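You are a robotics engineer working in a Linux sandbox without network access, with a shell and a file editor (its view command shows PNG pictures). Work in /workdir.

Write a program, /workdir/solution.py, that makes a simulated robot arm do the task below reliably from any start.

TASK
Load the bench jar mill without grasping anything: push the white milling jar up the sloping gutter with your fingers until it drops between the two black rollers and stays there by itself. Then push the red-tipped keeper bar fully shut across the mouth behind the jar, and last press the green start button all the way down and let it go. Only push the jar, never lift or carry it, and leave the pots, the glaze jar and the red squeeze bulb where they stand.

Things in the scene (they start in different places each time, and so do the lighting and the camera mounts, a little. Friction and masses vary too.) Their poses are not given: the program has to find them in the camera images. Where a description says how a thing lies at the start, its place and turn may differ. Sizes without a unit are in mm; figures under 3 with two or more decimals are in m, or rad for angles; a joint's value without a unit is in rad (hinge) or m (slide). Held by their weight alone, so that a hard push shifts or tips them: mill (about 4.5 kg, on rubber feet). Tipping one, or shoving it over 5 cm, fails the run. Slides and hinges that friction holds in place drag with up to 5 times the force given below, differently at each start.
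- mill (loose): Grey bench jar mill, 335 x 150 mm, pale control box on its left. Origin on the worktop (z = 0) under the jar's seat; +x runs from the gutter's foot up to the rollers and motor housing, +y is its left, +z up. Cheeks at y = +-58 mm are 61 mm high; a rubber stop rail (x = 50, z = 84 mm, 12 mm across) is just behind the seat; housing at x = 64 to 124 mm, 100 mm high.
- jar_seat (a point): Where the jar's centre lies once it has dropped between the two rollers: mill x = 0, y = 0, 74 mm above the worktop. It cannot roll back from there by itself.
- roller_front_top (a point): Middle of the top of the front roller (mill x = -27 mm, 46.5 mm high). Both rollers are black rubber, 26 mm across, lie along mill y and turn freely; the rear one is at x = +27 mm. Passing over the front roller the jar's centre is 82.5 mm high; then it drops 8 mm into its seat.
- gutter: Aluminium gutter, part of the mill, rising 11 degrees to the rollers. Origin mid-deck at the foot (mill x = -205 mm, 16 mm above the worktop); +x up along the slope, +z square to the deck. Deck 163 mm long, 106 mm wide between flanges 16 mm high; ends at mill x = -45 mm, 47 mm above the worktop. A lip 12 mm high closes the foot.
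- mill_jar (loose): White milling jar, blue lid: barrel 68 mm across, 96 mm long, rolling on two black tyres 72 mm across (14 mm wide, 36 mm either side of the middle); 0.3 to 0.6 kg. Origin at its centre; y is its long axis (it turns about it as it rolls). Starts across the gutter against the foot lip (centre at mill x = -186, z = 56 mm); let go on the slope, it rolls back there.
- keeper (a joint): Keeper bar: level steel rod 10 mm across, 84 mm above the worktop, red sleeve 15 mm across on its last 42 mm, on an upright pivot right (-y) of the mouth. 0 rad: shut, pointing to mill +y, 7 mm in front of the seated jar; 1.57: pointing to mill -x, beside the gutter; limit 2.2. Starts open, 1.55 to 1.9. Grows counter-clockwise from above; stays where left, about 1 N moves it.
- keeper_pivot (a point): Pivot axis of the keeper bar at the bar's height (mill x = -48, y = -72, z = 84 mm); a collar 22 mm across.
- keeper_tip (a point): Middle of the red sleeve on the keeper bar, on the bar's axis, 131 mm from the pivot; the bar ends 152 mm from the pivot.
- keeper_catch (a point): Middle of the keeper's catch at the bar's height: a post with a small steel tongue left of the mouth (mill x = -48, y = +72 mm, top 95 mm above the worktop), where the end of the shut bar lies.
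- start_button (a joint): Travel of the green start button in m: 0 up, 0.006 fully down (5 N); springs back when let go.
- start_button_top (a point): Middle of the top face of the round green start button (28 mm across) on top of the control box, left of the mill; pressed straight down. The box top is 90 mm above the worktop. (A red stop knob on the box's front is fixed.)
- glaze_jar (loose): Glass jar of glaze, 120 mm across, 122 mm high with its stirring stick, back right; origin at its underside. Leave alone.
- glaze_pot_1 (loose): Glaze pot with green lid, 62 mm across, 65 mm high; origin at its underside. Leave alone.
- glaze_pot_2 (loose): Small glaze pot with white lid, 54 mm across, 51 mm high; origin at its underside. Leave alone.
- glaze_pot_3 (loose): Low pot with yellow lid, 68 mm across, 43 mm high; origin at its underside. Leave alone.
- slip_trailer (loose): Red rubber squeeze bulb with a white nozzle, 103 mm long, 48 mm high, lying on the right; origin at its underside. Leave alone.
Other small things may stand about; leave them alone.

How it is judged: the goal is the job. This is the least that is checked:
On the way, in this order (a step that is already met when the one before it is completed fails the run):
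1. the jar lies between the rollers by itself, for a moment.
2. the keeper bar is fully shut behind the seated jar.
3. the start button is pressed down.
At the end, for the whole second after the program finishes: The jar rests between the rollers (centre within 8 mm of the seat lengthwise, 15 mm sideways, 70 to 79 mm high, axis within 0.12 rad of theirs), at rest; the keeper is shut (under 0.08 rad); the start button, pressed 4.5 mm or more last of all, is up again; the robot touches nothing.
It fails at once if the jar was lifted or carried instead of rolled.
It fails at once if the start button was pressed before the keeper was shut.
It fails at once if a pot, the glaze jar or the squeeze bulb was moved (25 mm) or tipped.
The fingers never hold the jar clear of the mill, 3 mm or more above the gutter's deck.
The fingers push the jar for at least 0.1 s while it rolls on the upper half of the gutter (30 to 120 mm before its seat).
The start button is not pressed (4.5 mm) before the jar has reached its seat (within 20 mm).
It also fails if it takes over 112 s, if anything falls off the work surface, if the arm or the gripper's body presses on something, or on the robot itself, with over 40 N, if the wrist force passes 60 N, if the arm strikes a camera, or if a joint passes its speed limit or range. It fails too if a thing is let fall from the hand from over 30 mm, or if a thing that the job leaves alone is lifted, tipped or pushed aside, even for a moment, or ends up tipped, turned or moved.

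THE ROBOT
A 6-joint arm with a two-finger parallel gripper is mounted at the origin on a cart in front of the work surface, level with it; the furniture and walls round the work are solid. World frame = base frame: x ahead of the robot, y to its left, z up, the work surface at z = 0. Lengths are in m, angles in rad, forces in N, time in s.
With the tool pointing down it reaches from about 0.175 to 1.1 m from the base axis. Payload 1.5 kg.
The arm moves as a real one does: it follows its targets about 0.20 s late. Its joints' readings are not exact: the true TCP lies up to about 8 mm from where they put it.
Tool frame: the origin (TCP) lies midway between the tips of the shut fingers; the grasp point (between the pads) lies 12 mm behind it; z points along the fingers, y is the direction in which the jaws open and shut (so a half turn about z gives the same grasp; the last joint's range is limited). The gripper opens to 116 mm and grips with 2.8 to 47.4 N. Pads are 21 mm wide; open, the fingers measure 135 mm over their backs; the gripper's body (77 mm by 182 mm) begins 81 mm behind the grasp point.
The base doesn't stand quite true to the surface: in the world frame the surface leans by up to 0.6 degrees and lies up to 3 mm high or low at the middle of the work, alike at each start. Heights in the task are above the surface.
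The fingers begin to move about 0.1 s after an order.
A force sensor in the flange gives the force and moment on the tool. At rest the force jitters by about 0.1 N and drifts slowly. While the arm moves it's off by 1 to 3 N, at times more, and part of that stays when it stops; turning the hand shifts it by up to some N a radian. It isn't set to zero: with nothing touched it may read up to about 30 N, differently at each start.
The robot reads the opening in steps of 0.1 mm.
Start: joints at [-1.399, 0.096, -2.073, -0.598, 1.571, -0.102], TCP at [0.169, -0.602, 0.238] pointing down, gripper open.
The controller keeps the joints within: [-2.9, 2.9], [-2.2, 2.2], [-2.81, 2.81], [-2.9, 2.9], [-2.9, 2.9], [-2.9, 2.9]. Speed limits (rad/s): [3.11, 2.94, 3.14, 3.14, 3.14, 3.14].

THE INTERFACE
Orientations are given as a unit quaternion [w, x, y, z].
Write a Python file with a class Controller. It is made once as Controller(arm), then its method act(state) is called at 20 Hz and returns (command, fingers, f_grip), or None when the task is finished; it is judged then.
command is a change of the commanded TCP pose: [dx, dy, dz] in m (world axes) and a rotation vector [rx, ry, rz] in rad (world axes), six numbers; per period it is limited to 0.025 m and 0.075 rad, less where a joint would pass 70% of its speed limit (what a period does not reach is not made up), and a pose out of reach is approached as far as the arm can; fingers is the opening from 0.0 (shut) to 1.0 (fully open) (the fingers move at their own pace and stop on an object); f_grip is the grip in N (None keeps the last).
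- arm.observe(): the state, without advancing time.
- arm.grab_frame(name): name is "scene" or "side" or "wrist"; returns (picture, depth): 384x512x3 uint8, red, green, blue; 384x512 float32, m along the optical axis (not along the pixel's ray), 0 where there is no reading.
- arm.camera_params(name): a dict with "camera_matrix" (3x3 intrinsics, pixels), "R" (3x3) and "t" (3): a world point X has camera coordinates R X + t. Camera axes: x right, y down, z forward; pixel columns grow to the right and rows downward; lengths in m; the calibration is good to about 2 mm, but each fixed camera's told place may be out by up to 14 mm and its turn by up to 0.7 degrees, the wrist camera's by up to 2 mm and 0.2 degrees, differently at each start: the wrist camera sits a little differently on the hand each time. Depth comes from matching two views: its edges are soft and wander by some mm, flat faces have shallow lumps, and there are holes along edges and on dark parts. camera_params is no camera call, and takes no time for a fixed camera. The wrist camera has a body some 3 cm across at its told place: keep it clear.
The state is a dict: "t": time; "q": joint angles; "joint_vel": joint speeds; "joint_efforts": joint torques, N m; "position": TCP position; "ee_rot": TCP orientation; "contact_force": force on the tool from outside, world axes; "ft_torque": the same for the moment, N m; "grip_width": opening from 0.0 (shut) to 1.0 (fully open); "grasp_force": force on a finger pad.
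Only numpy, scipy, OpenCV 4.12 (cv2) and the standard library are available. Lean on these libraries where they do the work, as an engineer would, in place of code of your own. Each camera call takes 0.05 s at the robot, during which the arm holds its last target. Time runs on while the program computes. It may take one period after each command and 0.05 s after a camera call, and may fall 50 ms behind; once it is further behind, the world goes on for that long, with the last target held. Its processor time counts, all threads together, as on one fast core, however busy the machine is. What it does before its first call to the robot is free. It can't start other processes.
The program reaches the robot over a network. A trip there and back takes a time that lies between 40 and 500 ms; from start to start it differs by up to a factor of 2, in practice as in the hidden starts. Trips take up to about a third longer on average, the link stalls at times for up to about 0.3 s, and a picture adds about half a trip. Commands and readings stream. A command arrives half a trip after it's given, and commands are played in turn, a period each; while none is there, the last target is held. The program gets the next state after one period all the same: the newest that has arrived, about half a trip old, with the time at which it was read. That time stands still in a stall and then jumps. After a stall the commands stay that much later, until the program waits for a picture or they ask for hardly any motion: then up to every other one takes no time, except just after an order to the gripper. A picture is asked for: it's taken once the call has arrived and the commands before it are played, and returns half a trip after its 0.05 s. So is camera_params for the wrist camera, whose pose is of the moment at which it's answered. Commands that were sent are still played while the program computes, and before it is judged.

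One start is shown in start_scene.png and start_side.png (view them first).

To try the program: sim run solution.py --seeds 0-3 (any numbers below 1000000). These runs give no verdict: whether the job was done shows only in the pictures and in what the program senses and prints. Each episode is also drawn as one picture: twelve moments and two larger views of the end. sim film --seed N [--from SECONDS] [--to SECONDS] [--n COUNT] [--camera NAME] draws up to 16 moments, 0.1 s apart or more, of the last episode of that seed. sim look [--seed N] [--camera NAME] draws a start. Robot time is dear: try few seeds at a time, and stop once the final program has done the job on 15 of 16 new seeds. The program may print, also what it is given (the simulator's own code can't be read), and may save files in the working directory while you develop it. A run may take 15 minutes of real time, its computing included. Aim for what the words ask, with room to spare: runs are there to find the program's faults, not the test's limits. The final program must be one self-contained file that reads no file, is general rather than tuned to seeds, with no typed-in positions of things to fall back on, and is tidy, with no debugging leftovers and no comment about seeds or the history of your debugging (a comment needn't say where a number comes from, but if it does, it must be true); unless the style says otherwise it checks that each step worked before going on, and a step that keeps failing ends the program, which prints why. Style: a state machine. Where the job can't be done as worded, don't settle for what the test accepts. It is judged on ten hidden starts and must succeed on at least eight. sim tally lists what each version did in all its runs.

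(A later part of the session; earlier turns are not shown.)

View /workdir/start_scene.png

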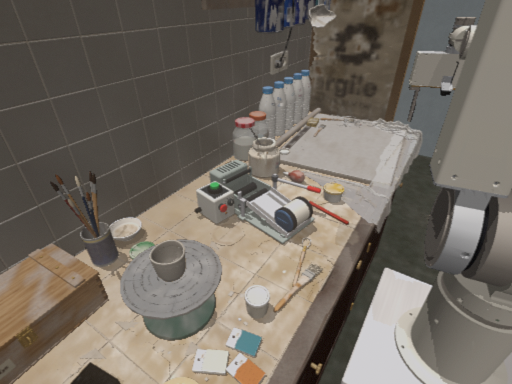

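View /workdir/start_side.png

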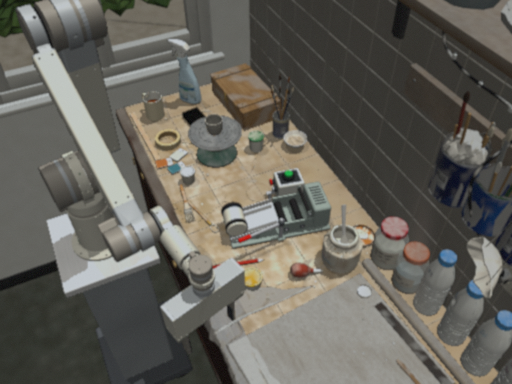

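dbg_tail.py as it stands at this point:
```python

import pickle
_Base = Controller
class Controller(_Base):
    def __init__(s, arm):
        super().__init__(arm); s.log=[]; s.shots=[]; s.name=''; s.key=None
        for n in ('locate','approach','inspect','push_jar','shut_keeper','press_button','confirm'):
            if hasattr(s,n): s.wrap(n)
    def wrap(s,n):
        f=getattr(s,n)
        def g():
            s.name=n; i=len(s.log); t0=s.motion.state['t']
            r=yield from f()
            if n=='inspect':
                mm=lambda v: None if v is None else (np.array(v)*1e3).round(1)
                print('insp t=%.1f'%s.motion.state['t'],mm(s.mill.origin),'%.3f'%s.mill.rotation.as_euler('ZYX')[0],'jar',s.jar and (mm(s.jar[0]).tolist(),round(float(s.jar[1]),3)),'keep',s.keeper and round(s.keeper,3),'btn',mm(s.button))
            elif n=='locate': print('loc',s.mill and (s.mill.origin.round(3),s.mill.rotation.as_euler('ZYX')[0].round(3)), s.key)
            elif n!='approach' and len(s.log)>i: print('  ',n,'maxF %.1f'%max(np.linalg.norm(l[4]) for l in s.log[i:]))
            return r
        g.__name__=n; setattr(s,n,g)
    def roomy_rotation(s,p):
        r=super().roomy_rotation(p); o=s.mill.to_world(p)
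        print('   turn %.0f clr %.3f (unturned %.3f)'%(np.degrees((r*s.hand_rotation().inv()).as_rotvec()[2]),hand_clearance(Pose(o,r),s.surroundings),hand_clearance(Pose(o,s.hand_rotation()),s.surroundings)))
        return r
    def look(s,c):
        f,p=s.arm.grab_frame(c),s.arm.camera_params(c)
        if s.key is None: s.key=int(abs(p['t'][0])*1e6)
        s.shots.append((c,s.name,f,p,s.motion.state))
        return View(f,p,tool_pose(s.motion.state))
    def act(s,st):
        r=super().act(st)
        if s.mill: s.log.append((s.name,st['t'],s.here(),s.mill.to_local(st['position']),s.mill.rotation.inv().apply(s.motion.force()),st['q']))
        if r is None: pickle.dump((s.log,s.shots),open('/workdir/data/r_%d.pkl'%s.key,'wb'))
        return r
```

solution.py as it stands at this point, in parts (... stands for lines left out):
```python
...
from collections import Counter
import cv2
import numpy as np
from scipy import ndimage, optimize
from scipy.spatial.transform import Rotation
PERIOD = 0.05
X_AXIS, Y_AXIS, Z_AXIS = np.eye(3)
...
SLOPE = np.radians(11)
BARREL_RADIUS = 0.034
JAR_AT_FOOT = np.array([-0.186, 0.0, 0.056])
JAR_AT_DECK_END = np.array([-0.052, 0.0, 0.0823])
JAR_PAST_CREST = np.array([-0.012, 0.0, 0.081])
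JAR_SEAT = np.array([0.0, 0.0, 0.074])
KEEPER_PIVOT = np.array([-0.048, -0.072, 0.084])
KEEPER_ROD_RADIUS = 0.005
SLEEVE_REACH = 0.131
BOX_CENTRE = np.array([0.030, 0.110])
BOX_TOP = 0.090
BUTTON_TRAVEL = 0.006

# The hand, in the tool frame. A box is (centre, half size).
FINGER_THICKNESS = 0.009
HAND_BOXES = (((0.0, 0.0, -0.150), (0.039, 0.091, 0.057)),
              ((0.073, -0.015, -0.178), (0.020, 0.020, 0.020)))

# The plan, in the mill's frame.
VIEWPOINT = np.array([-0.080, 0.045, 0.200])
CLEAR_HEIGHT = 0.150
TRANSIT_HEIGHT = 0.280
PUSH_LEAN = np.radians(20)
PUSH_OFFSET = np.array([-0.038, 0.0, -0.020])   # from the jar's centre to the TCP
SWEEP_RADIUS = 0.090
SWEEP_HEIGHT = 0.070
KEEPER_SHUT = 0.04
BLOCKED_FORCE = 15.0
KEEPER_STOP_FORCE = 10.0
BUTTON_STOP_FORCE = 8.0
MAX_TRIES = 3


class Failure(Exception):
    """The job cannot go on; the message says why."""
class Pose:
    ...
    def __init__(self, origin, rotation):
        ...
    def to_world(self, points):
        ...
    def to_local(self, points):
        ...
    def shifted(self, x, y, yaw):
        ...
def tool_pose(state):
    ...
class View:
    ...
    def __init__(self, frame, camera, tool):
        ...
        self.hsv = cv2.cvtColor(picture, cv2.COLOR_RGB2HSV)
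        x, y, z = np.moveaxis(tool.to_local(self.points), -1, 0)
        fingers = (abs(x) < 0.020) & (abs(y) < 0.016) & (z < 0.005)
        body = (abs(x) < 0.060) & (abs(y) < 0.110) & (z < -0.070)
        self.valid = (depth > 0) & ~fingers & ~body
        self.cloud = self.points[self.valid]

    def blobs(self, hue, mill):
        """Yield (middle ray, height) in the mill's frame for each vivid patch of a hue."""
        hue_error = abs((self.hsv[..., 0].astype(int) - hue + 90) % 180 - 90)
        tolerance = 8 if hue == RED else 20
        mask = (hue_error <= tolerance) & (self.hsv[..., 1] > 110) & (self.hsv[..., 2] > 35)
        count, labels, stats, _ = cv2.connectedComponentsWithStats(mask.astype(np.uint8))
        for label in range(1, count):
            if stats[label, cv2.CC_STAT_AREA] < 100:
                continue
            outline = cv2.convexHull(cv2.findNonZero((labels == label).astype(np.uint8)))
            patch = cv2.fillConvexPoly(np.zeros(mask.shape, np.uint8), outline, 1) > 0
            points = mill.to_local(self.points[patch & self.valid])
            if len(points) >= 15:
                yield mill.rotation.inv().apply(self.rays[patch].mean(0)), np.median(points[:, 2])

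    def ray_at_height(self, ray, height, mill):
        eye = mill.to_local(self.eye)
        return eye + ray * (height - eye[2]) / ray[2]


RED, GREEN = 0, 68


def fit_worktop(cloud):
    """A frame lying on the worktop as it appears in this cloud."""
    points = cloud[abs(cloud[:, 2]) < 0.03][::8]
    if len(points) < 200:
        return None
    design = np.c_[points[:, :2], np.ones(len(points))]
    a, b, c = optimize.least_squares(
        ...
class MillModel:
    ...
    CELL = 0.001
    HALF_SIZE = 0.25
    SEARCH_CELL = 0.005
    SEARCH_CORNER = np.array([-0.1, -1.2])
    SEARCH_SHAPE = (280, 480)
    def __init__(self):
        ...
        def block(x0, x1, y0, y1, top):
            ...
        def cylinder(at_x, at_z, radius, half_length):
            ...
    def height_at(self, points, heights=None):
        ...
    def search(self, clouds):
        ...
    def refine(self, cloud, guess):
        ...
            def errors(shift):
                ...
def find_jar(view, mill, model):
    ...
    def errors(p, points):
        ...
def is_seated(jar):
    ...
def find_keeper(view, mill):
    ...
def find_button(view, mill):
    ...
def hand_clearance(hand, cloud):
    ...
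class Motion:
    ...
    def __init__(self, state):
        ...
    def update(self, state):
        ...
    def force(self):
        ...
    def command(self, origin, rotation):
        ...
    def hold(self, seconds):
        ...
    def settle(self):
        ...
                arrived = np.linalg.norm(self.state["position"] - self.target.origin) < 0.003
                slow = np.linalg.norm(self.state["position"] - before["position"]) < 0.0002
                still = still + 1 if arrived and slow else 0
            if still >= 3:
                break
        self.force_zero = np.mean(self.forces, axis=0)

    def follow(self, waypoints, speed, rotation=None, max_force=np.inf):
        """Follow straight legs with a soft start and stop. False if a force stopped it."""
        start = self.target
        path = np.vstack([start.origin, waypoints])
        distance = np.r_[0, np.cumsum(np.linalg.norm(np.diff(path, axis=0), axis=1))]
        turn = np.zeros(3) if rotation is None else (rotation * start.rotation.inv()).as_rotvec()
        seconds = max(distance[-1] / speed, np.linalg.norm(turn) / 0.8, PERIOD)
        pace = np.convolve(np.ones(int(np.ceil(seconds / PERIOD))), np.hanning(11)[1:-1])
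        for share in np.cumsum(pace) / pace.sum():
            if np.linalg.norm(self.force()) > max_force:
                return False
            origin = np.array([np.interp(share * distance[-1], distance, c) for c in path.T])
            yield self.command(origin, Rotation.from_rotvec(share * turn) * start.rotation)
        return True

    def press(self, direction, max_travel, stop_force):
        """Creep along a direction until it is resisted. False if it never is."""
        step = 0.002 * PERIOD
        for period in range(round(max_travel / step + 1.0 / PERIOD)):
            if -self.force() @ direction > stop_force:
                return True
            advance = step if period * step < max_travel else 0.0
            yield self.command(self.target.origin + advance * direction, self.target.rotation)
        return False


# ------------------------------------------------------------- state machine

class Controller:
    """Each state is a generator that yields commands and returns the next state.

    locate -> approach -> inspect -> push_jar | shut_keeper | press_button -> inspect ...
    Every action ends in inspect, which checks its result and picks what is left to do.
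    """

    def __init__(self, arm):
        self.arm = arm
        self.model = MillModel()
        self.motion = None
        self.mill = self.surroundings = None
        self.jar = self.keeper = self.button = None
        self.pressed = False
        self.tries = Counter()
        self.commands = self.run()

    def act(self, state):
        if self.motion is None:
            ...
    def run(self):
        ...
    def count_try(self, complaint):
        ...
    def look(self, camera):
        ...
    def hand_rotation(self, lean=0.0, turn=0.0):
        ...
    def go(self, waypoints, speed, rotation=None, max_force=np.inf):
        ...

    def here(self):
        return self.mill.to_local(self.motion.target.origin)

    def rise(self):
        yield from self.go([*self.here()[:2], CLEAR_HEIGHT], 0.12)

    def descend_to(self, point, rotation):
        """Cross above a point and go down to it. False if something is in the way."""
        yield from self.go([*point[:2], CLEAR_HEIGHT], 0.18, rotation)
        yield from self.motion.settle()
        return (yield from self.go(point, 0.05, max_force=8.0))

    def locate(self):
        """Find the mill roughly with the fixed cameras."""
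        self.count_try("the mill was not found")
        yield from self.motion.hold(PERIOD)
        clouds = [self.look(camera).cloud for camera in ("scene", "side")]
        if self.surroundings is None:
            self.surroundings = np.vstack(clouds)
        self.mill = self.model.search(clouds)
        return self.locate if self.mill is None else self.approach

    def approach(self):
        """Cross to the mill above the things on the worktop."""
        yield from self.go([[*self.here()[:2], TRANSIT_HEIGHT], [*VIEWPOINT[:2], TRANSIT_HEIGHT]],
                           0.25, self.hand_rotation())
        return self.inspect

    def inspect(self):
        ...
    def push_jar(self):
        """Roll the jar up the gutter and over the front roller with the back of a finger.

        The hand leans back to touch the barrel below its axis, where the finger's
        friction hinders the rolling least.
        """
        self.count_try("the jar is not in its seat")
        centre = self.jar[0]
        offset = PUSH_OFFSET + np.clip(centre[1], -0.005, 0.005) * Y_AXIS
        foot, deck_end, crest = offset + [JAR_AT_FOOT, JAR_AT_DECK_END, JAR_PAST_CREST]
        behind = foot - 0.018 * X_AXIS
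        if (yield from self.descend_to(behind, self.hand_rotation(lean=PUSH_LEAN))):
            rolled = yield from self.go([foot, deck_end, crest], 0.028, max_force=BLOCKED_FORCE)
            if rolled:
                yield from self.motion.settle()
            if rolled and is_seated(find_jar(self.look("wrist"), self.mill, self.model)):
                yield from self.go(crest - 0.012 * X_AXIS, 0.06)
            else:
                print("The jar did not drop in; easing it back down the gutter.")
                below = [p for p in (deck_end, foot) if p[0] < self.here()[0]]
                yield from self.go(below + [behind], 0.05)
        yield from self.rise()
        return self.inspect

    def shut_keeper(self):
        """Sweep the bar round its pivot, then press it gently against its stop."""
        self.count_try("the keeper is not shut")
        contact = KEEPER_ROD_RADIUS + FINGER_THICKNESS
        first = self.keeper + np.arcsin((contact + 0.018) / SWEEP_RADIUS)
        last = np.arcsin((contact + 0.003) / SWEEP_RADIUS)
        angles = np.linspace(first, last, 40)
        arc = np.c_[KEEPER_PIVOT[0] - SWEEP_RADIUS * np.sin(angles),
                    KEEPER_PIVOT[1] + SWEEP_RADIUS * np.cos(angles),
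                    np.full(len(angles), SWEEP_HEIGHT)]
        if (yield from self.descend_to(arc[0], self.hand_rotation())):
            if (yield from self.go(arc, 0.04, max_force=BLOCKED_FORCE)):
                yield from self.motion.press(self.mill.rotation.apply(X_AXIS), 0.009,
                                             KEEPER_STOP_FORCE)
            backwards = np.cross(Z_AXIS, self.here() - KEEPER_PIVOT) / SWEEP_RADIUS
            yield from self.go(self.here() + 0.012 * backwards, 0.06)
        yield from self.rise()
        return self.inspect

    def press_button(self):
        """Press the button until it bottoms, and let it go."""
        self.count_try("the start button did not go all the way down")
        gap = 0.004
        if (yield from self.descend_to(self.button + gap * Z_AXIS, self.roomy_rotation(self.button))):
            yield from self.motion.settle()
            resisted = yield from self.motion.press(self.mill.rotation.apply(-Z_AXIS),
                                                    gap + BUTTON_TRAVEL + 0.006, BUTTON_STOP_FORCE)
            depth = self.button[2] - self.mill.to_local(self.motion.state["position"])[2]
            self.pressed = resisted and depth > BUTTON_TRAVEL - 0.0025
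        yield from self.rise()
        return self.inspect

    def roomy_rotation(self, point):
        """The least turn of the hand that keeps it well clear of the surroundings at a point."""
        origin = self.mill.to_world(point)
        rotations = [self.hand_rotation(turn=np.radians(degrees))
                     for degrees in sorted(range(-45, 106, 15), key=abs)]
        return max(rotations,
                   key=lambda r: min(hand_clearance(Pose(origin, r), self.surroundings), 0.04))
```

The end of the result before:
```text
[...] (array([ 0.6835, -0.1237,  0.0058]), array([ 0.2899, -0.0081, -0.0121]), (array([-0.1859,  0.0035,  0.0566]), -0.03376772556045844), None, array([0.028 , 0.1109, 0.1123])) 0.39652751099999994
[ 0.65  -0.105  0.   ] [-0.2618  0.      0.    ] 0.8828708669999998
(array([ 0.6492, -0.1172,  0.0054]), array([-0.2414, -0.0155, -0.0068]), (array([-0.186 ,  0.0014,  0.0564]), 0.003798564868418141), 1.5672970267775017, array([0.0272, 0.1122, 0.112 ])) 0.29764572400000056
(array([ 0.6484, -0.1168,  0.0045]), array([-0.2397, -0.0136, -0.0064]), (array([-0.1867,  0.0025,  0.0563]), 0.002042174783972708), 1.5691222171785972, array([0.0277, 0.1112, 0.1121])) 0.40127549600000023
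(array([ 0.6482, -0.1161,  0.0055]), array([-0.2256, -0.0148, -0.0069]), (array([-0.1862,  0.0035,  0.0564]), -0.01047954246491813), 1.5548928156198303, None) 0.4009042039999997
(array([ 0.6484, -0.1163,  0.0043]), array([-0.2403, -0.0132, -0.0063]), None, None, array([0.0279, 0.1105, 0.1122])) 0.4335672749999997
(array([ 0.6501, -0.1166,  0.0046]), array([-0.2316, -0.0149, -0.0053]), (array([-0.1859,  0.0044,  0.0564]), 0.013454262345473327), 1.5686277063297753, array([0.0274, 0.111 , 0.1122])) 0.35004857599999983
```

```bash
cd /workdir; cat solution.py dbg_tail.py > dev.py; sim run dev.py --seeds 1; cat > pl.py <<'E'
import pickle,sys,numpy as np
np.set_printoptions(precision=1,suppress=True)
log,sh=pickle.load(open(sys.argv[1],'rb'))
for n,k in zip(('push_jar','shut_keeper','press_button'),map(int,sys.argv[2:5])):
    if not k: continue
    print(n)
    for l in [l for l in log if l[0]==n and l[3][2]<.12][::k]: print('%.2f'%l[1],l[2]*1e3,l[3]*1e3,l[4])
q=np.array([l[5] for l in log]);print(q.min(0),q.max(0))
E
python3 pl.py $(ls -t data/r_*|head -1) 6 4 3
```

```text
seed 1: ran (55.03 s, 1.12 s of it while the program computed)
  peaks (forces smoothed over 0.04 s; joint_speed as a share of its limit): {'wrist_N': 18.89, 'joint_speed': 0.36}
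  printed:
    loc (array([ 0.69, -0.12,  0.  ]), np.float64(0.262)) 391952
    insp t=6.5 [ 686.4 -123.5    5.9] 0.278 jar ([-186.3, -0.6, 56.6], -0.007) keep 1.69 btn [ 27.7 110.5 111.7]
       push_jar maxF 4.6
    insp t=25.1 [ 686.4 -123.5    6.1] 0.278 jar ([0.2, -1.4, 74.8], 0.004) keep 1.69 btn [ 27.5 110.7 111.6]
       shut_keeper maxF 18.4
    insp t=39.8 [ 686.3 -122.8    6.1] 0.276 jar ([0.4, -1.5, 74.7], 0.0) keep -0.006 btn [ 27.3 110.3 111.8]
       turn 0 clr 0.075 (unturned 0.075)
       press_button maxF 19.7
    insp t=52.6 [ 686.2 -123.6    6.1] 0.278 jar ([0.3, -1.1, 74.7], 0.009) keep -0.007 btn [ 27.6 110.5 111.8]
    Done: the jar is seated, the keeper is shut and start was pressed.
seed 1 drawn, picture: /workdir/pics/film_4_1.png
1 run
push_jar
11.12 [-242.    -0.6   88. ] [-242.1   -0.8  118.6] [-0.3 -0.3  0.2]
11.43 [-242.    -0.6   73.2] [-242.1   -0.9  103. ] [-1.1 -0.4 -0.4]
11.73 [-242.    -0.6   58.3] [-242.3   -0.6   87.9] [-0.2 -0.6 -0.3]
12.03 [-242.    -0.6   43.5] [-243.2    0.6   72.3] [ 0.2 -0.8  0.3]
12.32 [-242.    -0.6   36. ] [-243.6    1.    57.7] [ 0.  -0.7 -0.2]
12.62 [-240.1   -0.6   36. ] [-242.4   -0.7   44.3] [ 0.  -0.1  0.6]
12.89 [-232.2   -0.6   36. ] [-242.4   -0.7   36.5] [-0.1 -0.3 -0.2]
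13.23 [-223.8   -0.6   36. ] [-240.4   -1.8   36.5] [-0.3 -0.3  0.2]
13.53 [-215.6   -0.6   37.7] [-231.9   -1.4   36.8] [-0.6 -0.1 -0.1]
13.83 [-207.3   -0.6   39.3] [-224.1   -0.9   36.4] [-2.6 -0.7  0.4]
14.14 [-199.1   -0.6   40.9] [-215.4   -0.8   37.7] [-3.6 -0.1  1.2]
14.43 [-190.8   -0.6   42.5] [-207.7   -0.7   39.1] [-3.1 -0.3  0.6]
14.73 [-182.6   -0.6   44.1] [-199.2   -0.7   40.7] [-3.7  0.   1.2]
15.03 [-174.4   -0.6   45.7] [-190.9   -0.7   42.5] [-3.5 -0.8  1.1]
15.32 [-166.1   -0.6   47.4] [-182.8   -0.8   44.4] [-3.3 -0.4  0.5]
15.62 [-157.9   -0.6   49. ] [-174.7   -0.8   45.7] [-3.9 -0.2  0.6]
15.93 [-149.6   -0.6   50.6] [-166.5   -0.7   47.3] [-3.6  0.   1.3]
16.23 [-141.4   -0.6   52.2] [-158.6   -0.7   48.8] [-3.6  0.1  1. ]
16.53 [-133.1   -0.6   53.8] [-150.4   -0.7   50.4] [-3.6  0.3  0.8]
16.82 [-124.9   -0.6   55.4] [-142.4   -0.7   52. ] [-3.7 -0.1  0.6]
17.12 [-116.7   -0.6   57.1] [-134.2   -0.7   53.6] [-3.5  0.3  1.2]
17.43 [-108.4   -0.6   58.7] [-125.9   -0.7   55.2] [-3.7 -0.4  0.5]
17.72 [-100.2   -0.6   60.3] [-117.9   -0.7   56.8] [-2.9  0.4  0.8]
18.04 [-91.9  -0.6  61.9] [-109.    -0.7   58.6] [-3.4  0.1  0.8]
18.33 [-83.6  -0.6  62.1] [-101.    -0.7   60.1] [-3.1 -0.4  0.9]
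18.63 [-75.2  -0.6  61.8] [-92.7  -0.7  61.8] [-2.6 -0.1  0.8]
18.93 [-66.8  -0.6  61.5] [-84.   -0.7  62.3] [-0.7 -0.6  0.5]
19.24 [-58.4  -0.6  61.3] [-75.7  -0.7  61.8] [-0.1 -0.2  0.1]
19.52 [-51.   -0.6  61. ] [-67.8  -0.7  61.6] [-0.8 -0.8 -0.5]
19.81 [-50.   -0.6  61. ] [-59.9  -0.7  61.3] [-0.4 -1.1 -0.1]
20.12 [-50.   -0.6  61. ] [-52.   -0.8  61.1] [-0.7  0.3 -0.1]
21.33 [-50.3  -0.6  61. ] [-50.   -0.7  61. ] [-0.1 -0.3  0. ]
21.62 [-59.8  -0.6  61. ] [-50.   -0.7  61. ] [-0.2 -0.4 -0.3]
21.94 [-62.   -0.6  61.6] [-50.   -0.7  61. ] [-0.3 -0.6 -0. ]
22.23 [-62.   -0.6  84.7] [-57.9   1.4  58.1] [ 0.8 -0.3 -0.1]
22.52 [-62.   -0.6 120.3] [-61.5  -0.7  62.1] [-0.2 -0.4 -0. ]
22.83 [-62.   -0.6 148.1] [-61.6  -1.1  85.8] [0.4 0.2 0.1]
shut_keeper
29.65 [-127.7 -113.8   90. ] [-127.4 -114.1  119.4] [-0.4 -0.1 -0.2]
29.84 [-127.7 -113.8   80. ] [-127.5 -114.   109.7] [-0.1 -0.4  0.3]
30.02 [-127.7 -113.8   71.8] [-127.6 -113.9  100.5] [-0.5 -0.5  0.2]
30.25 [-127.7 -113.8   70. ] [-127.7 -113.8   89.5] [-0.5  0.5  0.6]
30.45 [-128.3 -112.5   70. ] [-127.7 -113.8   79.7] [ 0.3  0.1 -0.1]
30.65 [-131.1 -106.6   70. ] [-127.9 -113.6   72. ] [-0.3  0.4  0.7]
30.85 [-133.8  -99.1   70. ] [-127.7 -113.8   70.3] [-0.4 -0.   0.3]
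31.04 [-135.9  -91.4   70. ] [-129.1 -112.4   69. ] [-0.6 -0.2  0. ]
31.25 [-137.2  -83.5   70. ] [-134.  -107.3   66.5] [-0.  0.  0.]
31.43 [-137.9  -75.5   70. ] [-135.4 -101.3   68.9] [-0.6 -0.4  0.9]
31.64 [-137.9  -67.6   70. ] [-136.2  -91.9   69.8] [-0.  -1.5 -1.2]
31.85 [-137.1  -59.6   70. ] [-137.   -83.4   70.1] [ 0.3 -1.3 -0.2]
32.05 [-135.7  -51.8   70. ] [-137.6  -75.3   70.1] [ 0.2 -1.6 -0.1]
32.23 [-133.5  -44.1   70. ] [-137.5  -68.    70.1] [ 0.  -2.1  0.5]
32.45 [-130.7  -36.6   70. ] [-136.9  -59.2   70. ] [-0.1 -1.3 -0. ]
32.63 [-127.3  -29.4   70. ] [-135.7  -52.1   69.9] [-0.  -1.9 -0.1]
32.84 [-123.2  -22.5   70. ] [-133.5  -44.1   69.9] [-0.2 -1.6  0.3]
33.05 [-118.5  -16.1   70. ] [-130.6  -36.4   69.9] [-0.4 -1.6  0.7]
33.25 [-113.3  -10.    70. ] [-127.1  -29.2   69.9] [-0.4 -2.3  0.8]
33.45 [-107.5   -4.5   70. ] [-123.   -22.3   69.9] [-0.1 -1.6  0.2]
33.64 [-101.3    0.5   70. ] [-118.9  -15.9   69.9] [-0.5 -1.8  0.8]
33.83 [-94.6   4.9  70. ] [-114.8   -9.3   69.9] [-0.6 -1.6 -0.2]
34.05 [-87.6   8.8  70. ] [-108.6   -3.3   70.8] [-2.2 -0.5 -0.7]
34.25 [-80.3  12.   70. ] [-100.9    0.7   70.7] [-2.1 -0.7  0.6]
34.44 [-72.8  14.5  70. ] [-94.4   4.5  70.4] [-1.2 -1.4  0.3]
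34.62 [-66.4  16.1  70. ] [-88.1   8.2  70.2] [-1.3 -1.5  1.3]
34.84 [-65.   16.4  70. ] [-80.4  11.9  69.9] [-1.7 -1.7  0.1]
35.05 [-64.6  16.4  70. ] [-72.6  14.5  69.9] [-1.4 -1.4 -0.2]
35.24 [-64.2  16.4  70. ] [-66.9  15.9  69.9] [-1.8 -0.9 -0.2]
35.44 [-63.8  16.4  70. ] [-65.2  16.4  69.9] [-1.6 -1.2  0.2]
35.63 [-63.4  16.4  70. ] [-64.8  16.4  69.9] [-1.8 -0.9 -0.1]
35.85 [-63.   16.4  70. ] [-64.6  16.4  69.8] [-3.8  0.1  1.3]
36.05 [-62.6  16.4  70. ] [-64.4  16.4  69.7] [-6.7  0.2  3.4]
36.23 [-62.2  16.4  70. ] [-64.3  16.3  69.6] [-8.2  0.7  5. ]
36.44 [-62.   16.4  70. ] [-64.2  16.3  69.5] [-10.6   1.1   6.7]
36.62 [-65.8  15.8  70. ] [-64.1  16.3  69.4] [-12.1   1.7   8. ]
36.83 [-72.7  14.7  70. ] [-64.   16.3  69.4] [-13.9   1.9   9.9]
37.05 [-73.7  14.5  70.1] [-64.   16.3  69.3] [-14.5   2.   10.9]
37.24 [-73.7  14.5  77.6] [-64.   16.3  69.3] [-12.7   0.    7.9]
37.43 [-73.7  14.5  98.6] [-67.5  16.8  68.6] [0.1 0.2 0.6]
37.62 [-73.7  14.5 121.4] [-72.3  15.8  69.5] [ 0.2  0.1 -0. ]
37.84 [-73.7  14.5 142.4] [-72.8  14.2  79.1] [-0.5 -0.4  0. ]
38.04 [-73.7  14.5 149.9] [-75.2  15.5  97.6] [-1.1  0.6 -0.6]
press_button
44.56 [ 27.3 110.3 115.8] [ 27.2 110.1 118.6] [ 0.8 -0.5  0.2]
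44.73 [ 27.3 110.3 115.8] [ 27.2 110.1 116.3] [ 0.6 -0.1 -0.4]
44.83 [ 27.3 110.3 115.7] [ 27.3 110.1 116.2] [-0.1  0.1 -0.1]
45.02 [ 27.3 110.3 115.4] [ 27.3 110.1 116.1] [ 0.2 -0.1  0.1]
45.17 [ 27.3 110.3 115.1] [ 27.2 110.2 115.9] [-0.3 -0.1  0.5]
45.32 [ 27.3 110.3 114.8] [ 27.1 110.2 115.8] [-0.1 -0.2  0.1]
45.48 [ 27.3 110.3 114.5] [ 27.1 110.2 115.7] [ 0.2 -0.1  0. ]
45.63 [ 27.3 110.3 114.2] [ 27.1 110.2 115.3] [ 0.  -0.  -0.2]
45.77 [ 27.3 110.3 113.9] [ 27.1 110.2 115.1] [ 0.  -0.1  0.3]
45.92 [ 27.3 110.3 113.6] [ 27.1 110.2 114.8] [ 0.1 -0.3  0.2]
46.06 [ 27.3 110.3 113.3] [ 27.1 110.2 114.5] [-0.3  0.   0.4]
46.23 [ 27.3 110.3 113. ] [ 27.1 110.2 114.2] [-0.2  0.1  0.3]
46.38 [ 27.3 110.3 112.7] [ 27.1 110.2 113.9] [-0.3 -0.1  0.2]
46.52 [ 27.3 110.3 112.4] [ 27.1 110.2 113.6] [-0.1 -0.1  0.6]
46.67 [ 27.3 110.3 112.1] [ 27.1 110.2 113.3] [-0.3 -0.2  0.6]
46.81 [ 27.3 110.3 111.8] [ 27.1 110.2 113.1] [-0.9  0.4  1.8]
46.98 [ 27.3 110.3 111.5] [ 27.1 110.2 112.7] [-1.2  0.5  2.1]
47.13 [ 27.3 110.3 111.2] [ 27.1 110.2 112.4] [-1.5  0.5  2.1]
47.27 [ 27.3 110.3 110.9] [ 27.1 110.2 112.1] [-1.4  0.5  2.4]
47.43 [ 27.3 110.3 110.6] [ 27.1 110.2 111.8] [-1.5  0.3  2.5]
47.58 [ 27.3 110.3 110.3] [ 27.1 110.2 111.5] [-1.7  0.3  2.7]
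47.73 [ 27.3 110.3 110. ] [ 27.1 110.2 111.2] [-1.6  0.5  2.9]
47.88 [ 27.3 110.3 109.7] [ 27.1 110.2 110.9] [-1.6  0.3  3.2]
48.03 [ 27.3 110.3 109.4] [ 27.1 110.2 110.6] [-1.7  0.4  3.6]
48.17 [ 27.3 110.3 109.1] [ 27.1 110.2 110.3] [-1.4  0.6  3.2]
48.30 [ 27.3 110.3 108.8] [ 27.1 110.2 110.1] [-1.6  0.6  3.6]
48.48 [ 27.3 110.3 108.5] [ 27.1 110.2 109.7] [-1.9  0.6  3.9]
48.62 [ 27.3 110.3 108.2] [ 27.1 110.2 109.4] [-2.1  0.6  3.7]
48.77 [ 27.3 110.3 107.9] [ 27.2 110.2 109.1] [-2.   1.   4.3]
48.92 [ 27.3 110.3 107.6] [ 27.1 110.2 108.8] [-2.1  1.   4.3]
49.08 [ 27.3 110.3 107.3] [ 27.1 110.2 108.5] [-2.5  0.5  5. ]
49.22 [ 27.3 110.3 107. ] [ 27.1 110.2 108.2] [-2.2  0.5  5. ]
49.37 [ 27.3 110.3 106.7] [ 27.1 110.2 107.9] [-2.3  0.5  4.6]
49.52 [ 27.3 110.3 106.4] [ 27.2 110.2 107.6] [-2.6  0.5  4.9]
49.67 [ 27.3 110.3 106.1] [ 27.2 110.2 107.3] [-2.8  0.6  4.8]
49.83 [ 27.3 110.3 106. ] [ 27.2 110.1 107.1] [-3.5  3.8  8.3]
49.98 [ 27.3 110.3 109.9] [ 27.2 110.1 107. ] [-5.3  4.7 10.5]
50.12 [ 27.3 110.3 122.6] [ 27.2 110.1 107. ] [-7.2  5.3 12.9]
50.28 [ 27.3 110.3 138.4] [ 27.3 110.1 106.9] [-8.6  6.5 16. ]
50.42 [ 27.3 110.3 148.2] [ 27.3 110.1 106.9] [-9.2  6.2 16. ]
50.58 [ 27.3 110.3 150. ] [ 27.2 110.1 107.8] [1.3 1.1 4.9]
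[-1.4 -0.2 -2.6 -1.7  1.6 -0.1] [-0.1  0.5 -2.  -0.5  1.9  1.2]
```

View /workdir/pics/film_4_1.png

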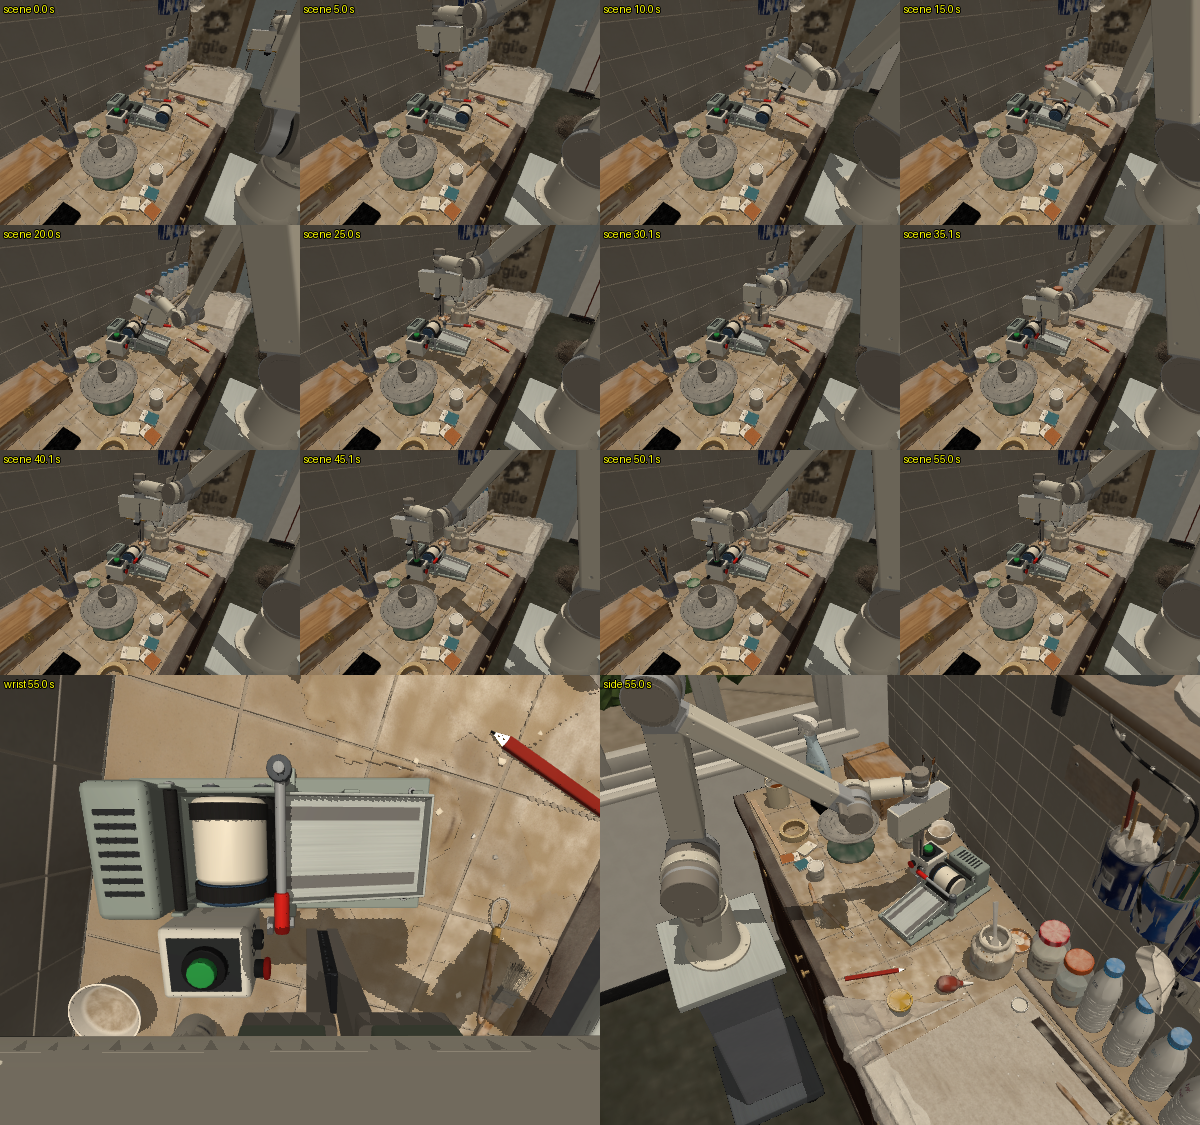

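```bash
cd /workdir; cat > kin.py <<'E'
import pickle,glob,numpy as np
from scipy import optimize
from scipy.spatial.transform import Rotation
from solution import *
log,sh=pickle.load(open('data/r_391952.pkl','rb'))
mill=Pose([.6864,-.1235,.006],Rotation.from_euler('ZYX',[.278,-.009,-.01]))
L=[l for l in log if l[0] in('push_jar','shut_keeper','press_button')]
q=np.array([l[5] for l in L]);P=mill.to_world([l[3] for l in L]);r=np.hypot(P[:,0],P[:,1])
def fk(p,q):
    a=q[...,1];b=a-q[...,2];c=b+q[...,3]
    j4=np.stack([p[0]+p[2]*np.sin(a)+p[3]*np.sin(b),p[1]+p[2]*np.cos(a)+p[3]*np.cos(b)],-1)
    s=np.sin(q[...,4])
    return j4+np.stack([p[4]*np.sin(c)+p[5]*s*np.cos(c),p[4]*np.cos(c)-p[5]*s*np.sin(c)],-1),j4
f=optimize.least_squares(lambda p:(fk(p,q)[0]-np.c_[P[:,0]*np.cos(q[:,0])+P[:,1]*np.sin(q[:,0]),P[:,2]]).ravel(),[0,.2,.4,.4,.2,.25]);print(f.x,abs(f.fun).max(),r.min(),q[r.argmin()])
for lean in(20,12,0):
  for R in(.49,.45,.42,.39,.36):
    def Q(v): return np.array([0,v[0],v[1],np.pi/2-np.radians(lean)-v[0]+v[1],1.57])
    o=[]
    for z in(.036,.15):
      s=optimize.least_squares(lambda v:fk(f.x,Q(v))[0]-[R,z],[.2,-2.4]).x;o+=[Q(s)[1:4].round(2),fk(f.x,Q(s))[1].round(3)]
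    print(lean,R,*o)
E
python3 kin.py; sim film --seed 1 --from 10 --to 14 --n 4 --camera side; for s in 4 5 6 7 8 9 10 11 12 13 14 15; do sim look --seed $s --camera side; done
```

```text
[-0.0014657   0.28828324  0.47256418  0.49426728  0.1699668   0.24185349] 0.00038028809950618747 0.4882539040037524 [-0.66893059  0.31758578 -2.60466604 -1.57131573  1.85476073  0.65454367]
20 0.49 [ 0.52 -2.59 -1.89] [0.248 0.205] [ 0.05 -2.62 -1.45] [0.248 0.319]
20 0.45 [ 0.52 -2.67 -1.97] [0.208 0.205] [-0.03 -2.7  -1.45] [0.208 0.319]
20 0.42 [ 0.53 -2.73 -2.04] [0.178 0.205] [-0.1  -2.77 -1.44] [0.178 0.319]
20 0.39 [ 0.56 -2.79 -2.13] [0.148 0.205] [-0.19 -2.83 -1.42] [0.148 0.319]
20 0.36 [ 0.61 -2.84 -2.23] [0.118 0.205] [-0.3  -2.89 -1.36] [0.118 0.319]
12 0.49 [ 0.4  -2.56 -1.6 ] [0.273 0.237] [-0.   -2.55 -1.19] [0.273 0.351]
12 0.45 [ 0.38 -2.64 -1.66] [0.233 0.237] [-0.09 -2.63 -1.18] [0.233 0.351]
12 0.42 [ 0.36 -2.7  -1.7 ] [0.203 0.237] [-0.17 -2.7  -1.16] [0.203 0.351]
12 0.39 [ 0.35 -2.77 -1.76] [0.173 0.237] [-0.27 -2.76 -1.13] [0.173 0.351]
12 0.36 [ 0.36 -2.83 -1.82] [0.143 0.237] [-0.38 -2.82 -1.07] [0.143 0.351]
0 0.49 [ 0.31 -2.46 -1.2 ] [0.32  0.278] [-0.02 -2.43 -0.84] [0.32  0.392]
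0 0.45 [ 0.26 -2.55 -1.24] [0.28  0.278] [-0.11 -2.51 -0.83] [0.28  0.392]
0 0.42 [ 0.22 -2.62 -1.27] [0.25  0.278] [-0.18 -2.57 -0.82] [0.25  0.392]
0 0.39 [ 0.18 -2.68 -1.29] [0.22  0.278] [-0.27 -2.63 -0.79] [0.22  0.392]
0 0.36 [ 0.14 -2.74 -1.32] [0.19  0.278] [-0.37 -2.69 -0.75] [0.19  0.392]
picture: /workdir/pics/part_0_1.png
picture: /workdir/pics/look_6.png
picture: /workdir/pics/look_7.png
picture: /workdir/pics/look_8.png
picture: /workdir/pics/look_9.png
picture: /workdir/pics/look_10.png
picture: /workdir/pics/look_11.png
picture: /workdir/pics/look_12.png
picture: /workdir/pics/look_13.png
picture: /workdir/pics/look_14.png
picture: /workdir/pics/look_15.png
picture: /workdir/pics/look_16.png
picture: /workdir/pics/look_17.png
```

```bash
cd /workdir; python3 -c "
import cv2,numpy as np
a=[cv2.resize(cv2.imread(f'pics/look_{i}.png')[70:310,120:400],None,fx=1.4,fy=1.4) for i in range(6,18)]
cv2.imwrite('pics/m.png',np.vstack([np.hstack(a[i:i+4]) for i in (0,4,8)]))"
```

View /workdir/pics/m.png

View /workdir/pics/part_0_1.png

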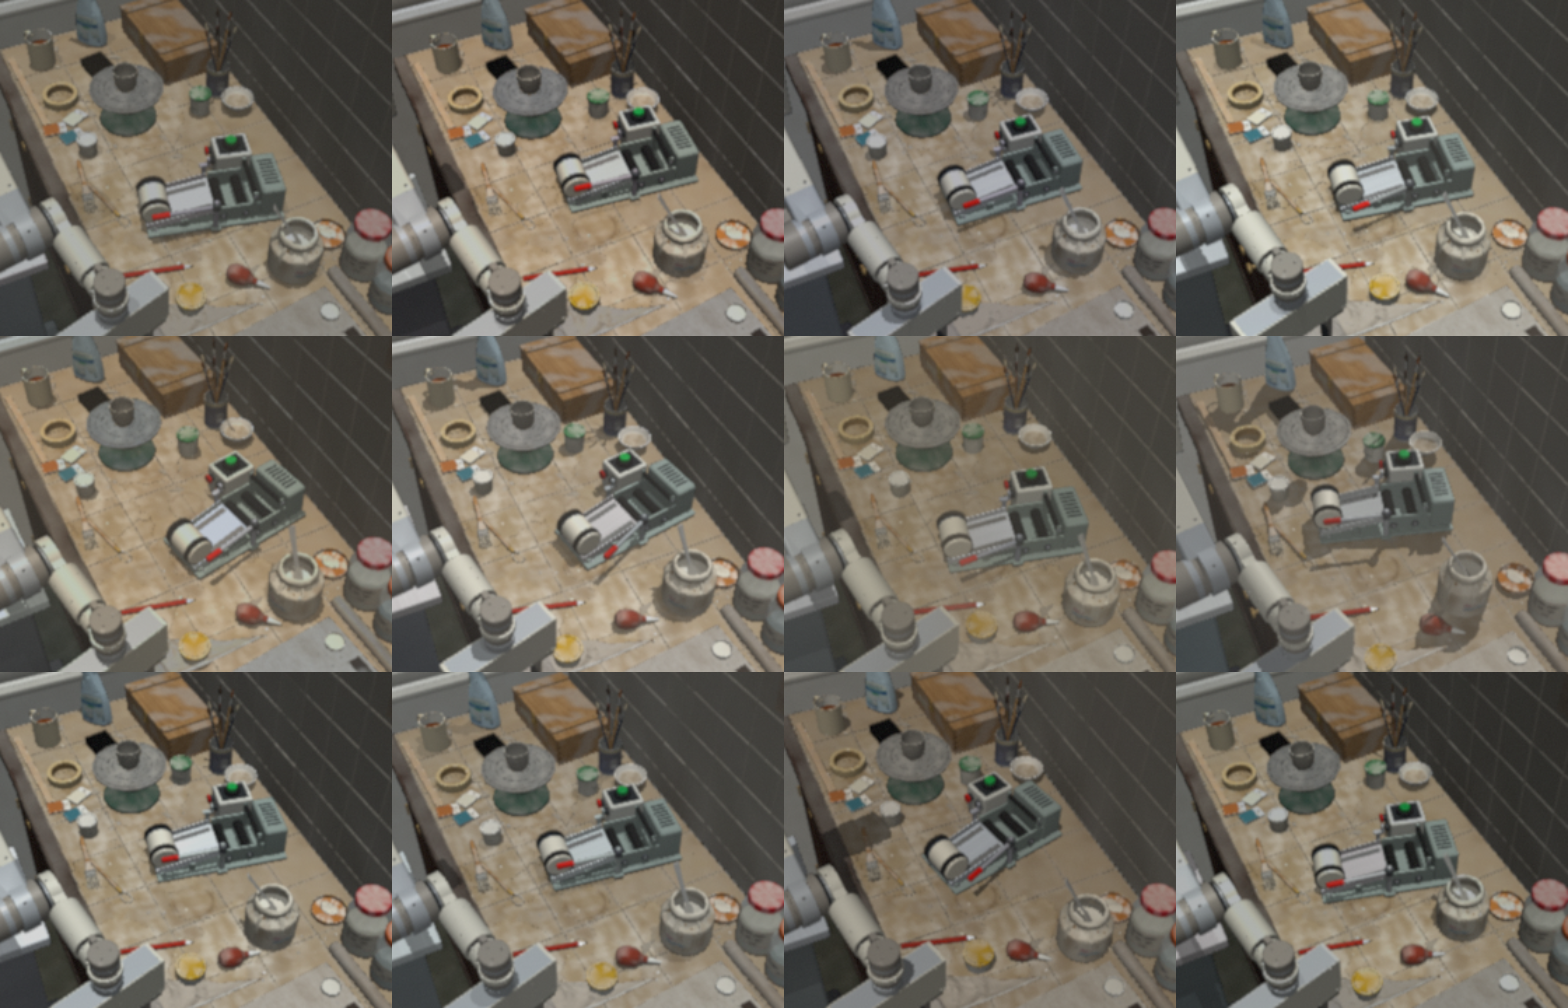

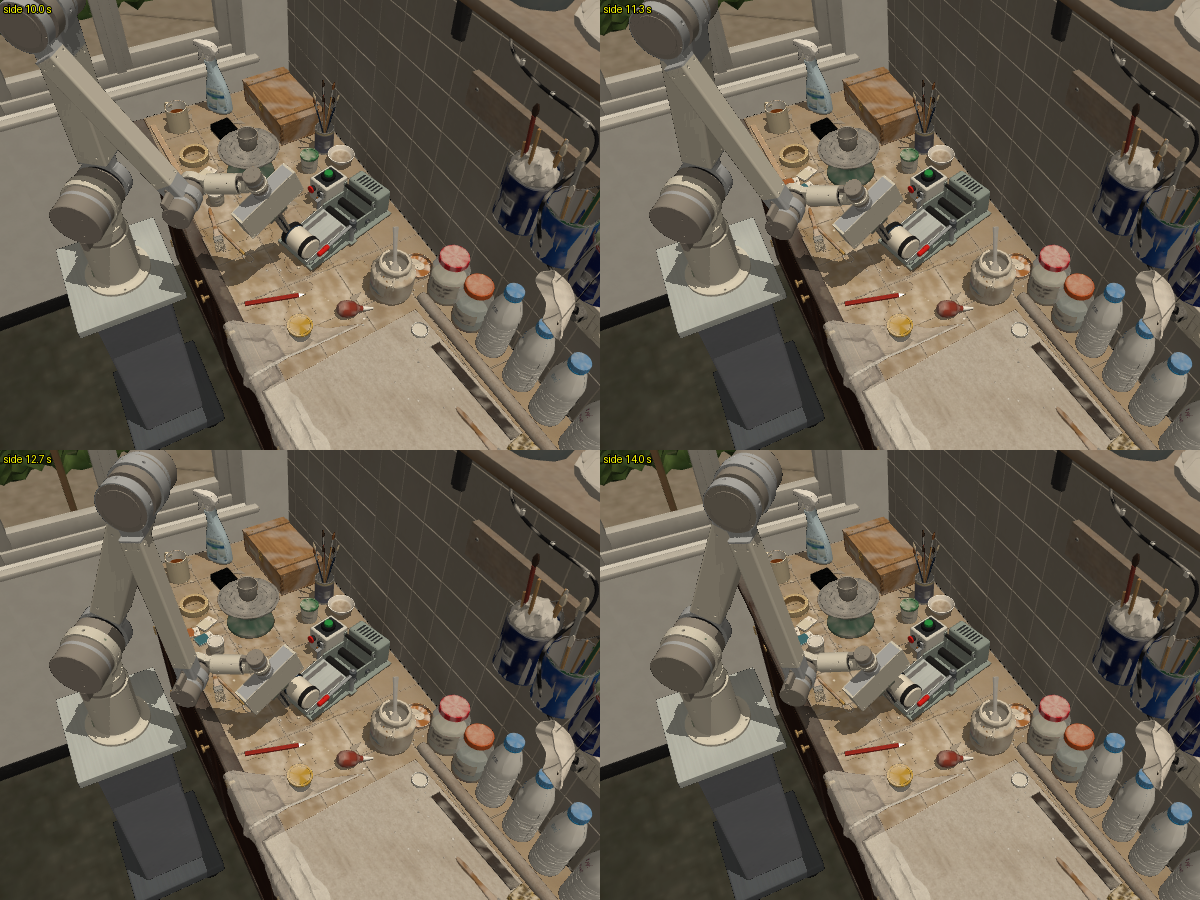

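```bash
cd /workdir; python3 - <<'E'
s=open('solution.py').read()
def rep(a,b):
    global s
    assert s.count(a)==1,a
    s=s.replace(a,b)
def between(a,b,new):
    global s
    i=s.index(a);j=s.index(b,i);s=s[:i]+new+s[j:]
rep("import Rotation\n","import Rotation, Slerp\n")
rep("\n\nRED, GREEN = 0, 68\n","")
rep("np.eye(3)\n","np.eye(3)\nRED, GREEN = (0, 8), (68, 20)                   # OpenCV hue and its tolerance\n")
rep("def blobs(self, hue, mill)","def blobs(self, colour, mill)")
rep("patch of a hue.\"\"\"\n","patch of a colour.\"\"\"\n        hue, tolerance = colour\n")
rep("        tolerance = 8 if hue == RED else 20\n","")
rep("FINGER_THICKNESS = 0.009","FINGER_THICKNESS = 0.0105")
rep("PUSH_LEAN = np.radians(20)\n","PUSH_LEANS = np.radians([8, 20])                # the hand's lean at ...\nPUSH_REACHES = (0.38, 0.43)                     # ... these distances from the base axis\n")
rep("KEEPER_STOP_FORCE = 10.0","KEEPER_STOP_FORCE = 4.0                         # on top of the pivot's drag")
between("    def follow(","\n\n# ------------------------------------------------------------- state",'''    def follow(self, waypoints, speed, rotation=None, max_force=np.inf):
        """Follow straight legs with a soft start and stop. False if a force stopped it.

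        rotation is the hand's: one for all waypoints, one for each, or None to keep it.
        """
        path = np.vstack([self.target.origin, waypoints])
        quaternions = np.tile(self.target.rotation.as_quat(), (len(path), 1))
        if rotation is not None:
            quaternions[1:] = rotation.as_quat()
        rotations = Rotation.from_quat(quaternions)
        durations = np.maximum(np.linalg.norm(np.diff(path, axis=0), axis=1) / speed,
                               (rotations[1:] * rotations[:-1].inv()).magnitude() / TURN_SPEED)
        times = np.r_[0, np.cumsum(durations + 1e-6)]
        rotation_at = Slerp(times, rotations)
        pace = np.convolve(np.ones(int(np.ceil(times[-1] / PERIOD))), np.hanning(11)[1:-1])
        for time in np.minimum(np.cumsum(pace) / pace.sum(), 1) * times[-1]:
            if np.linalg.norm(self.force()) > max_force:
                return False
            origin = np.array([np.interp(time, times, column) for column in path.T])
            yield self.command(origin, rotation_at(time))
        return True

    def press(self, direction, max_travel, stop_force):
        """Creep along a direction up to a hard stop, pausing while the link stalls.

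        Returns how far the fingers moved under load, or None if they met no stop.
        """
        start, last_free = self.target.origin, self.state["position"]
        overtime, last_time = 0.0, None
        while overtime < 1.0:
            load = -self.force() @ direction
            if load > stop_force:
                return (self.state["position"] - last_free) @ direction
            if load < TOUCH_FORCE:
                last_free = self.state["position"]
            step = CREEP_SPEED * PERIOD if self.state["t"] != last_time else 0.0
            last_time = self.state["t"]
            if (self.target.origin - start) @ direction >= max_travel:
                step, overtime = 0.0, overtime + PERIOD
            yield self.command(self.target.origin + step * direction, self.target.rotation)
        return None
''')
rep("BLOCKED_FORCE = 15.0","TURN_SPEED = 0.8\nCREEP_SPEED = 0.0013\nTOUCH_FORCE = 1.2\nOBSTACLE_FORCE = 8.0\nBLOCKED_FORCE = 15.0")
between("    def descend_to(","    def locate(",'''    def descend_to(self, point, lean=0.0, turn=0.0):
        """Cross above a point and go down to it. False if something is in the way."""
        yield from self.go([*point[:2], CLEAR_HEIGHT], 0.18, self.hand_rotation(turn=turn))
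        yield from self.motion.settle()
        return (yield from self.go(point, 0.05, self.hand_rotation(lean, turn), OBSTACLE_FORCE))

    def lean_at(self, point):
        """How far the pushing hand leans back: less near the base, to spare the elbow's range."""
        return np.interp(np.linalg.norm(self.mill.to_world(point)[:2]), PUSH_REACHES, PUSH_LEANS)

    def go_leaning(self, waypoints, speed, max_force=np.inf):
        rotations = Rotation.concatenate([self.hand_rotation(self.lean_at(p)) for p in waypoints])
        return self.go(waypoints, speed, rotations, max_force)

    def roomy_turn(self, point):
        """The least turn of the hand that keeps it well clear of the surroundings at a point."""
        def room(turn):
            hand = Pose(self.mill.to_world(point), self.hand_rotation(turn=turn))
            return min(hand_clearance(hand, self.surroundings), 0.04)

        return max(np.radians(sorted(range(-45, 106, 15), key=abs)), key=room)

''')
between("        behind = foot","        yield from self.rise()",'''        path = np.vstack([foot - 0.017 * X_AXIS, np.linspace(foot, deck_end, 6), crest])
        if (yield from self.descend_to(path[0], lean=self.lean_at(path[0]))):
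            rolled = yield from self.go_leaning(path, 0.028, BLOCKED_FORCE)
            if rolled:
                yield from self.motion.settle()
            if rolled and is_seated(find_jar(self.look("wrist"), self.mill, self.model)):
                yield from self.go(crest - 0.012 * X_AXIS, 0.06)
            else:
                print("The jar was not seen to drop in; backing down the gutter.")
                below = path[path[:, 0] < self.here()[0]]
                yield from self.go_leaning([*below[::-1], path[0]], 0.05)
''')
rep("contact + 0.003) / SWEEP","contact + 0.004) / SWEEP")
between("        if (yield from self.descend_to(arc[0]","            backwards",'''        if (yield from self.descend_to(arc[0])):
            if (yield from self.go(arc, 0.04, max_force=BLOCKED_FORCE)):
                forwards = self.mill.rotation.apply(X_AXIS)
                drag = np.linalg.norm(self.motion.force()[:2])
                yield from self.motion.press(forwards, 0.009, drag + KEEPER_STOP_FORCE)
''')
i=s.index("        gap = 0.004")
s=s[:i]+'''        gap = 0.004
        if (yield from self.descend_to(self.button + gap * Z_AXIS, turn=self.roomy_turn(self.button))):
            yield from self.motion.settle()
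            travel = yield from self.motion.press(self.mill.rotation.apply(-Z_AXIS),
                                                  gap + BUTTON_TRAVEL + 0.006, BUTTON_STOP_FORCE)
            self.pressed = travel is not None and travel > 0.8 * BUTTON_TRAVEL
        yield from self.rise()
        return self.inspect
'''
rep('''        yield from self.go([[*self.here()[:2], TRANSIT_HEIGHT], [*VIEWPOINT[:2], TRANSIT_HEIGHT]],
                           0.25, self.hand_rotation())
''','''        yield from self.go([*self.here()[:2], TRANSIT_HEIGHT], 0.18)
        yield from self.go([*VIEWPOINT[:2], TRANSIT_HEIGHT], 0.25, self.hand_rotation())
''')
rep("            self.surroundings = np.vstack(clouds)\n","            self.surroundings = np.vstack([cloud[cloud[:, 2] > 0.1] for cloud in clouds])\n")
open('solution.py','w').write(s)
s=open('dbg_tail.py').read()
between("    def roomy_rotation","    def look",'''    def roomy_turn(s,p):
        r=super().roomy_turn(p); o=s.mill.to_world(p)
        print('   turn %.0f clr %.3f'%(np.degrees(r),hand_clearance(Pose(o,s.hand_rotation(turn=r)),s.surroundings)))
        return r
''')
rep("        if r is None: pickle","        if r is None: print('q3min %.3f'%min(l[5][2] for l in s.log)); pickle")
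s+='''
_press=Motion.press
def press(s,*a):
    r=yield from _press(s,*a); print('   press stop %.1f travel'%a[2],r and round(r*1e3,1)); return r
Motion.press=press
'''
open('dbg_tail.py','w').write(s)
E
cat solution.py dbg_tail.py > dev.py; sim run dev.py --seeds 11-12;  sim run dev.py --seeds 9
```

```text
seed 11: ran (62.49 s, 0.88 s of it while the program computed)
  peaks (forces smoothed over 0.04 s; joint_speed as a share of its limit): {'wrist_N': 15.48, 'joint_speed': 0.46}
  printed:
    loc (array([ 0.62, -0.07,  0.  ]), np.float64(-0.262)) 353802
    insp t=7.3 [625.1 -68.5   5.5] -0.276 jar ([-185.2, 2.3, 55.9], 0.016) keep 1.588 btn [ 27.4 110.3 111.2]
       push_jar maxF 7.0
    insp t=26.0 [625.  -68.    5.5] -0.276 jar ([0.4, 2.7, 74.3], -0.005) keep 1.585 btn [ 27.3 110.8 111.3]
       press stop 8.3 travel 19.9
       shut_keeper maxF 13.9
    insp t=44.6 [624.9 -67.8   5.5] -0.274 jar ([0.2, 2.7, 74.3], -0.011) keep -0.014 btn [ 27.7 110.3 111.3]
       turn 0 clr 0.061
       press stop 8.0 travel 5.2
       press_button maxF 15.6
    insp t=60.0 [624.9 -68.5   5.5] -0.277 jar ([0.2, 2.8, 74.3], -0.007) keep -0.012 btn [ 27.4 110.6 111.4]
    Done: the jar is seated, the keeper is shut and start was pressed.
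    q3min -2.768
seed 12: ran (64.03 s, 0.83 s of it while the program computed)
  peaks (forces smoothed over 0.04 s; joint_speed as a share of its limit): {'wrist_N': 14.05, 'joint_speed': 0.44}
  printed:
    loc (array([ 0.66, -0.08,  0.  ]), np.float64(-0.175)) 365338
    insp t=7.2 [667.8 -87.2   9.7] -0.186 jar ([-184.0, -1.4, 55.7], 0.015) keep 1.579 btn [ 27.8 110.  110.9]
       push_jar maxF 3.7
    insp t=25.5 [668.  -87.3   9.8] -0.188 jar ([0.6, -1.5, 73.9], -0.01) keep 1.582 btn [ 27.6 110.3 110.9]
       press stop 6.2 travel 21.2
       shut_keeper maxF 13.4
    insp t=42.8 [668.6 -86.9  10.6] -0.186 jar ([0.7, -2.0, 73.8], -0.007) keep -0.017 btn [ 27.9 110.2 110.6]
       turn -45 clr 0.035
       press stop 8.0 travel 5.5
       press_button maxF 14.0
    insp t=61.7 [667.8 -87.3   9.7] -0.189 jar ([0.5, -1.6, 73.9], -0.016) keep -0.012 btn [ 27.6 110.2 110.6]
    Done: the jar is seated, the keeper is shut and start was pressed.
    q3min -2.731
seed 11 drawn, picture: /workdir/pics/film_6_11.png
seed 12 drawn, picture: /workdir/pics/film_6_12.png
2 run
seed 9: ran (67.21 s, 0.88 s of it while the program computed)
  peaks (forces smoothed over 0.04 s; joint_speed as a share of its limit): {'wrist_N': 16.46, 'joint_speed': 0.39}
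  printed:
    loc (array([ 0.68, -0.11,  0.  ]), np.float64(0.175)) 358832
    insp t=7.3 [ 688.6 -127.9   10.2] 0.172 jar ([-184.0, 2.5, 55.7], 0.019) keep 1.858 btn [ 28.  110.7 110.8]
       push_jar maxF 5.4
    insp t=26.5 [ 688.4 -128.2   10.1] 0.170 jar ([1.0, 2.2, 73.7], -0.003) keep 1.869 btn [ 27.6 110.5 110.8]
       press stop 7.8 travel 25.4
       shut_keeper maxF 16.1
    insp t=46.5 [ 688.5 -128.    10.1] 0.170 jar ([0.9, 2.4, 73.7], -0.001) keep -0.014 btn [ 27.5 110.9 110.8]
       turn 0 clr 0.046
       press stop 8.0 travel 5.8
       press_button maxF 16.3
    insp t=64.5 [ 688.5 -128.2   10.1] 0.172 jar ([0.8, 2.3, 73.6], -0.01) keep -0.015 btn [ 27.8 110.4 111. ]
    Done: the jar is seated, the keeper is shut and start was pressed.
    q3min -2.626
seed 9 drawn, picture: /workdir/pics/film_7_9.png
1 run
```

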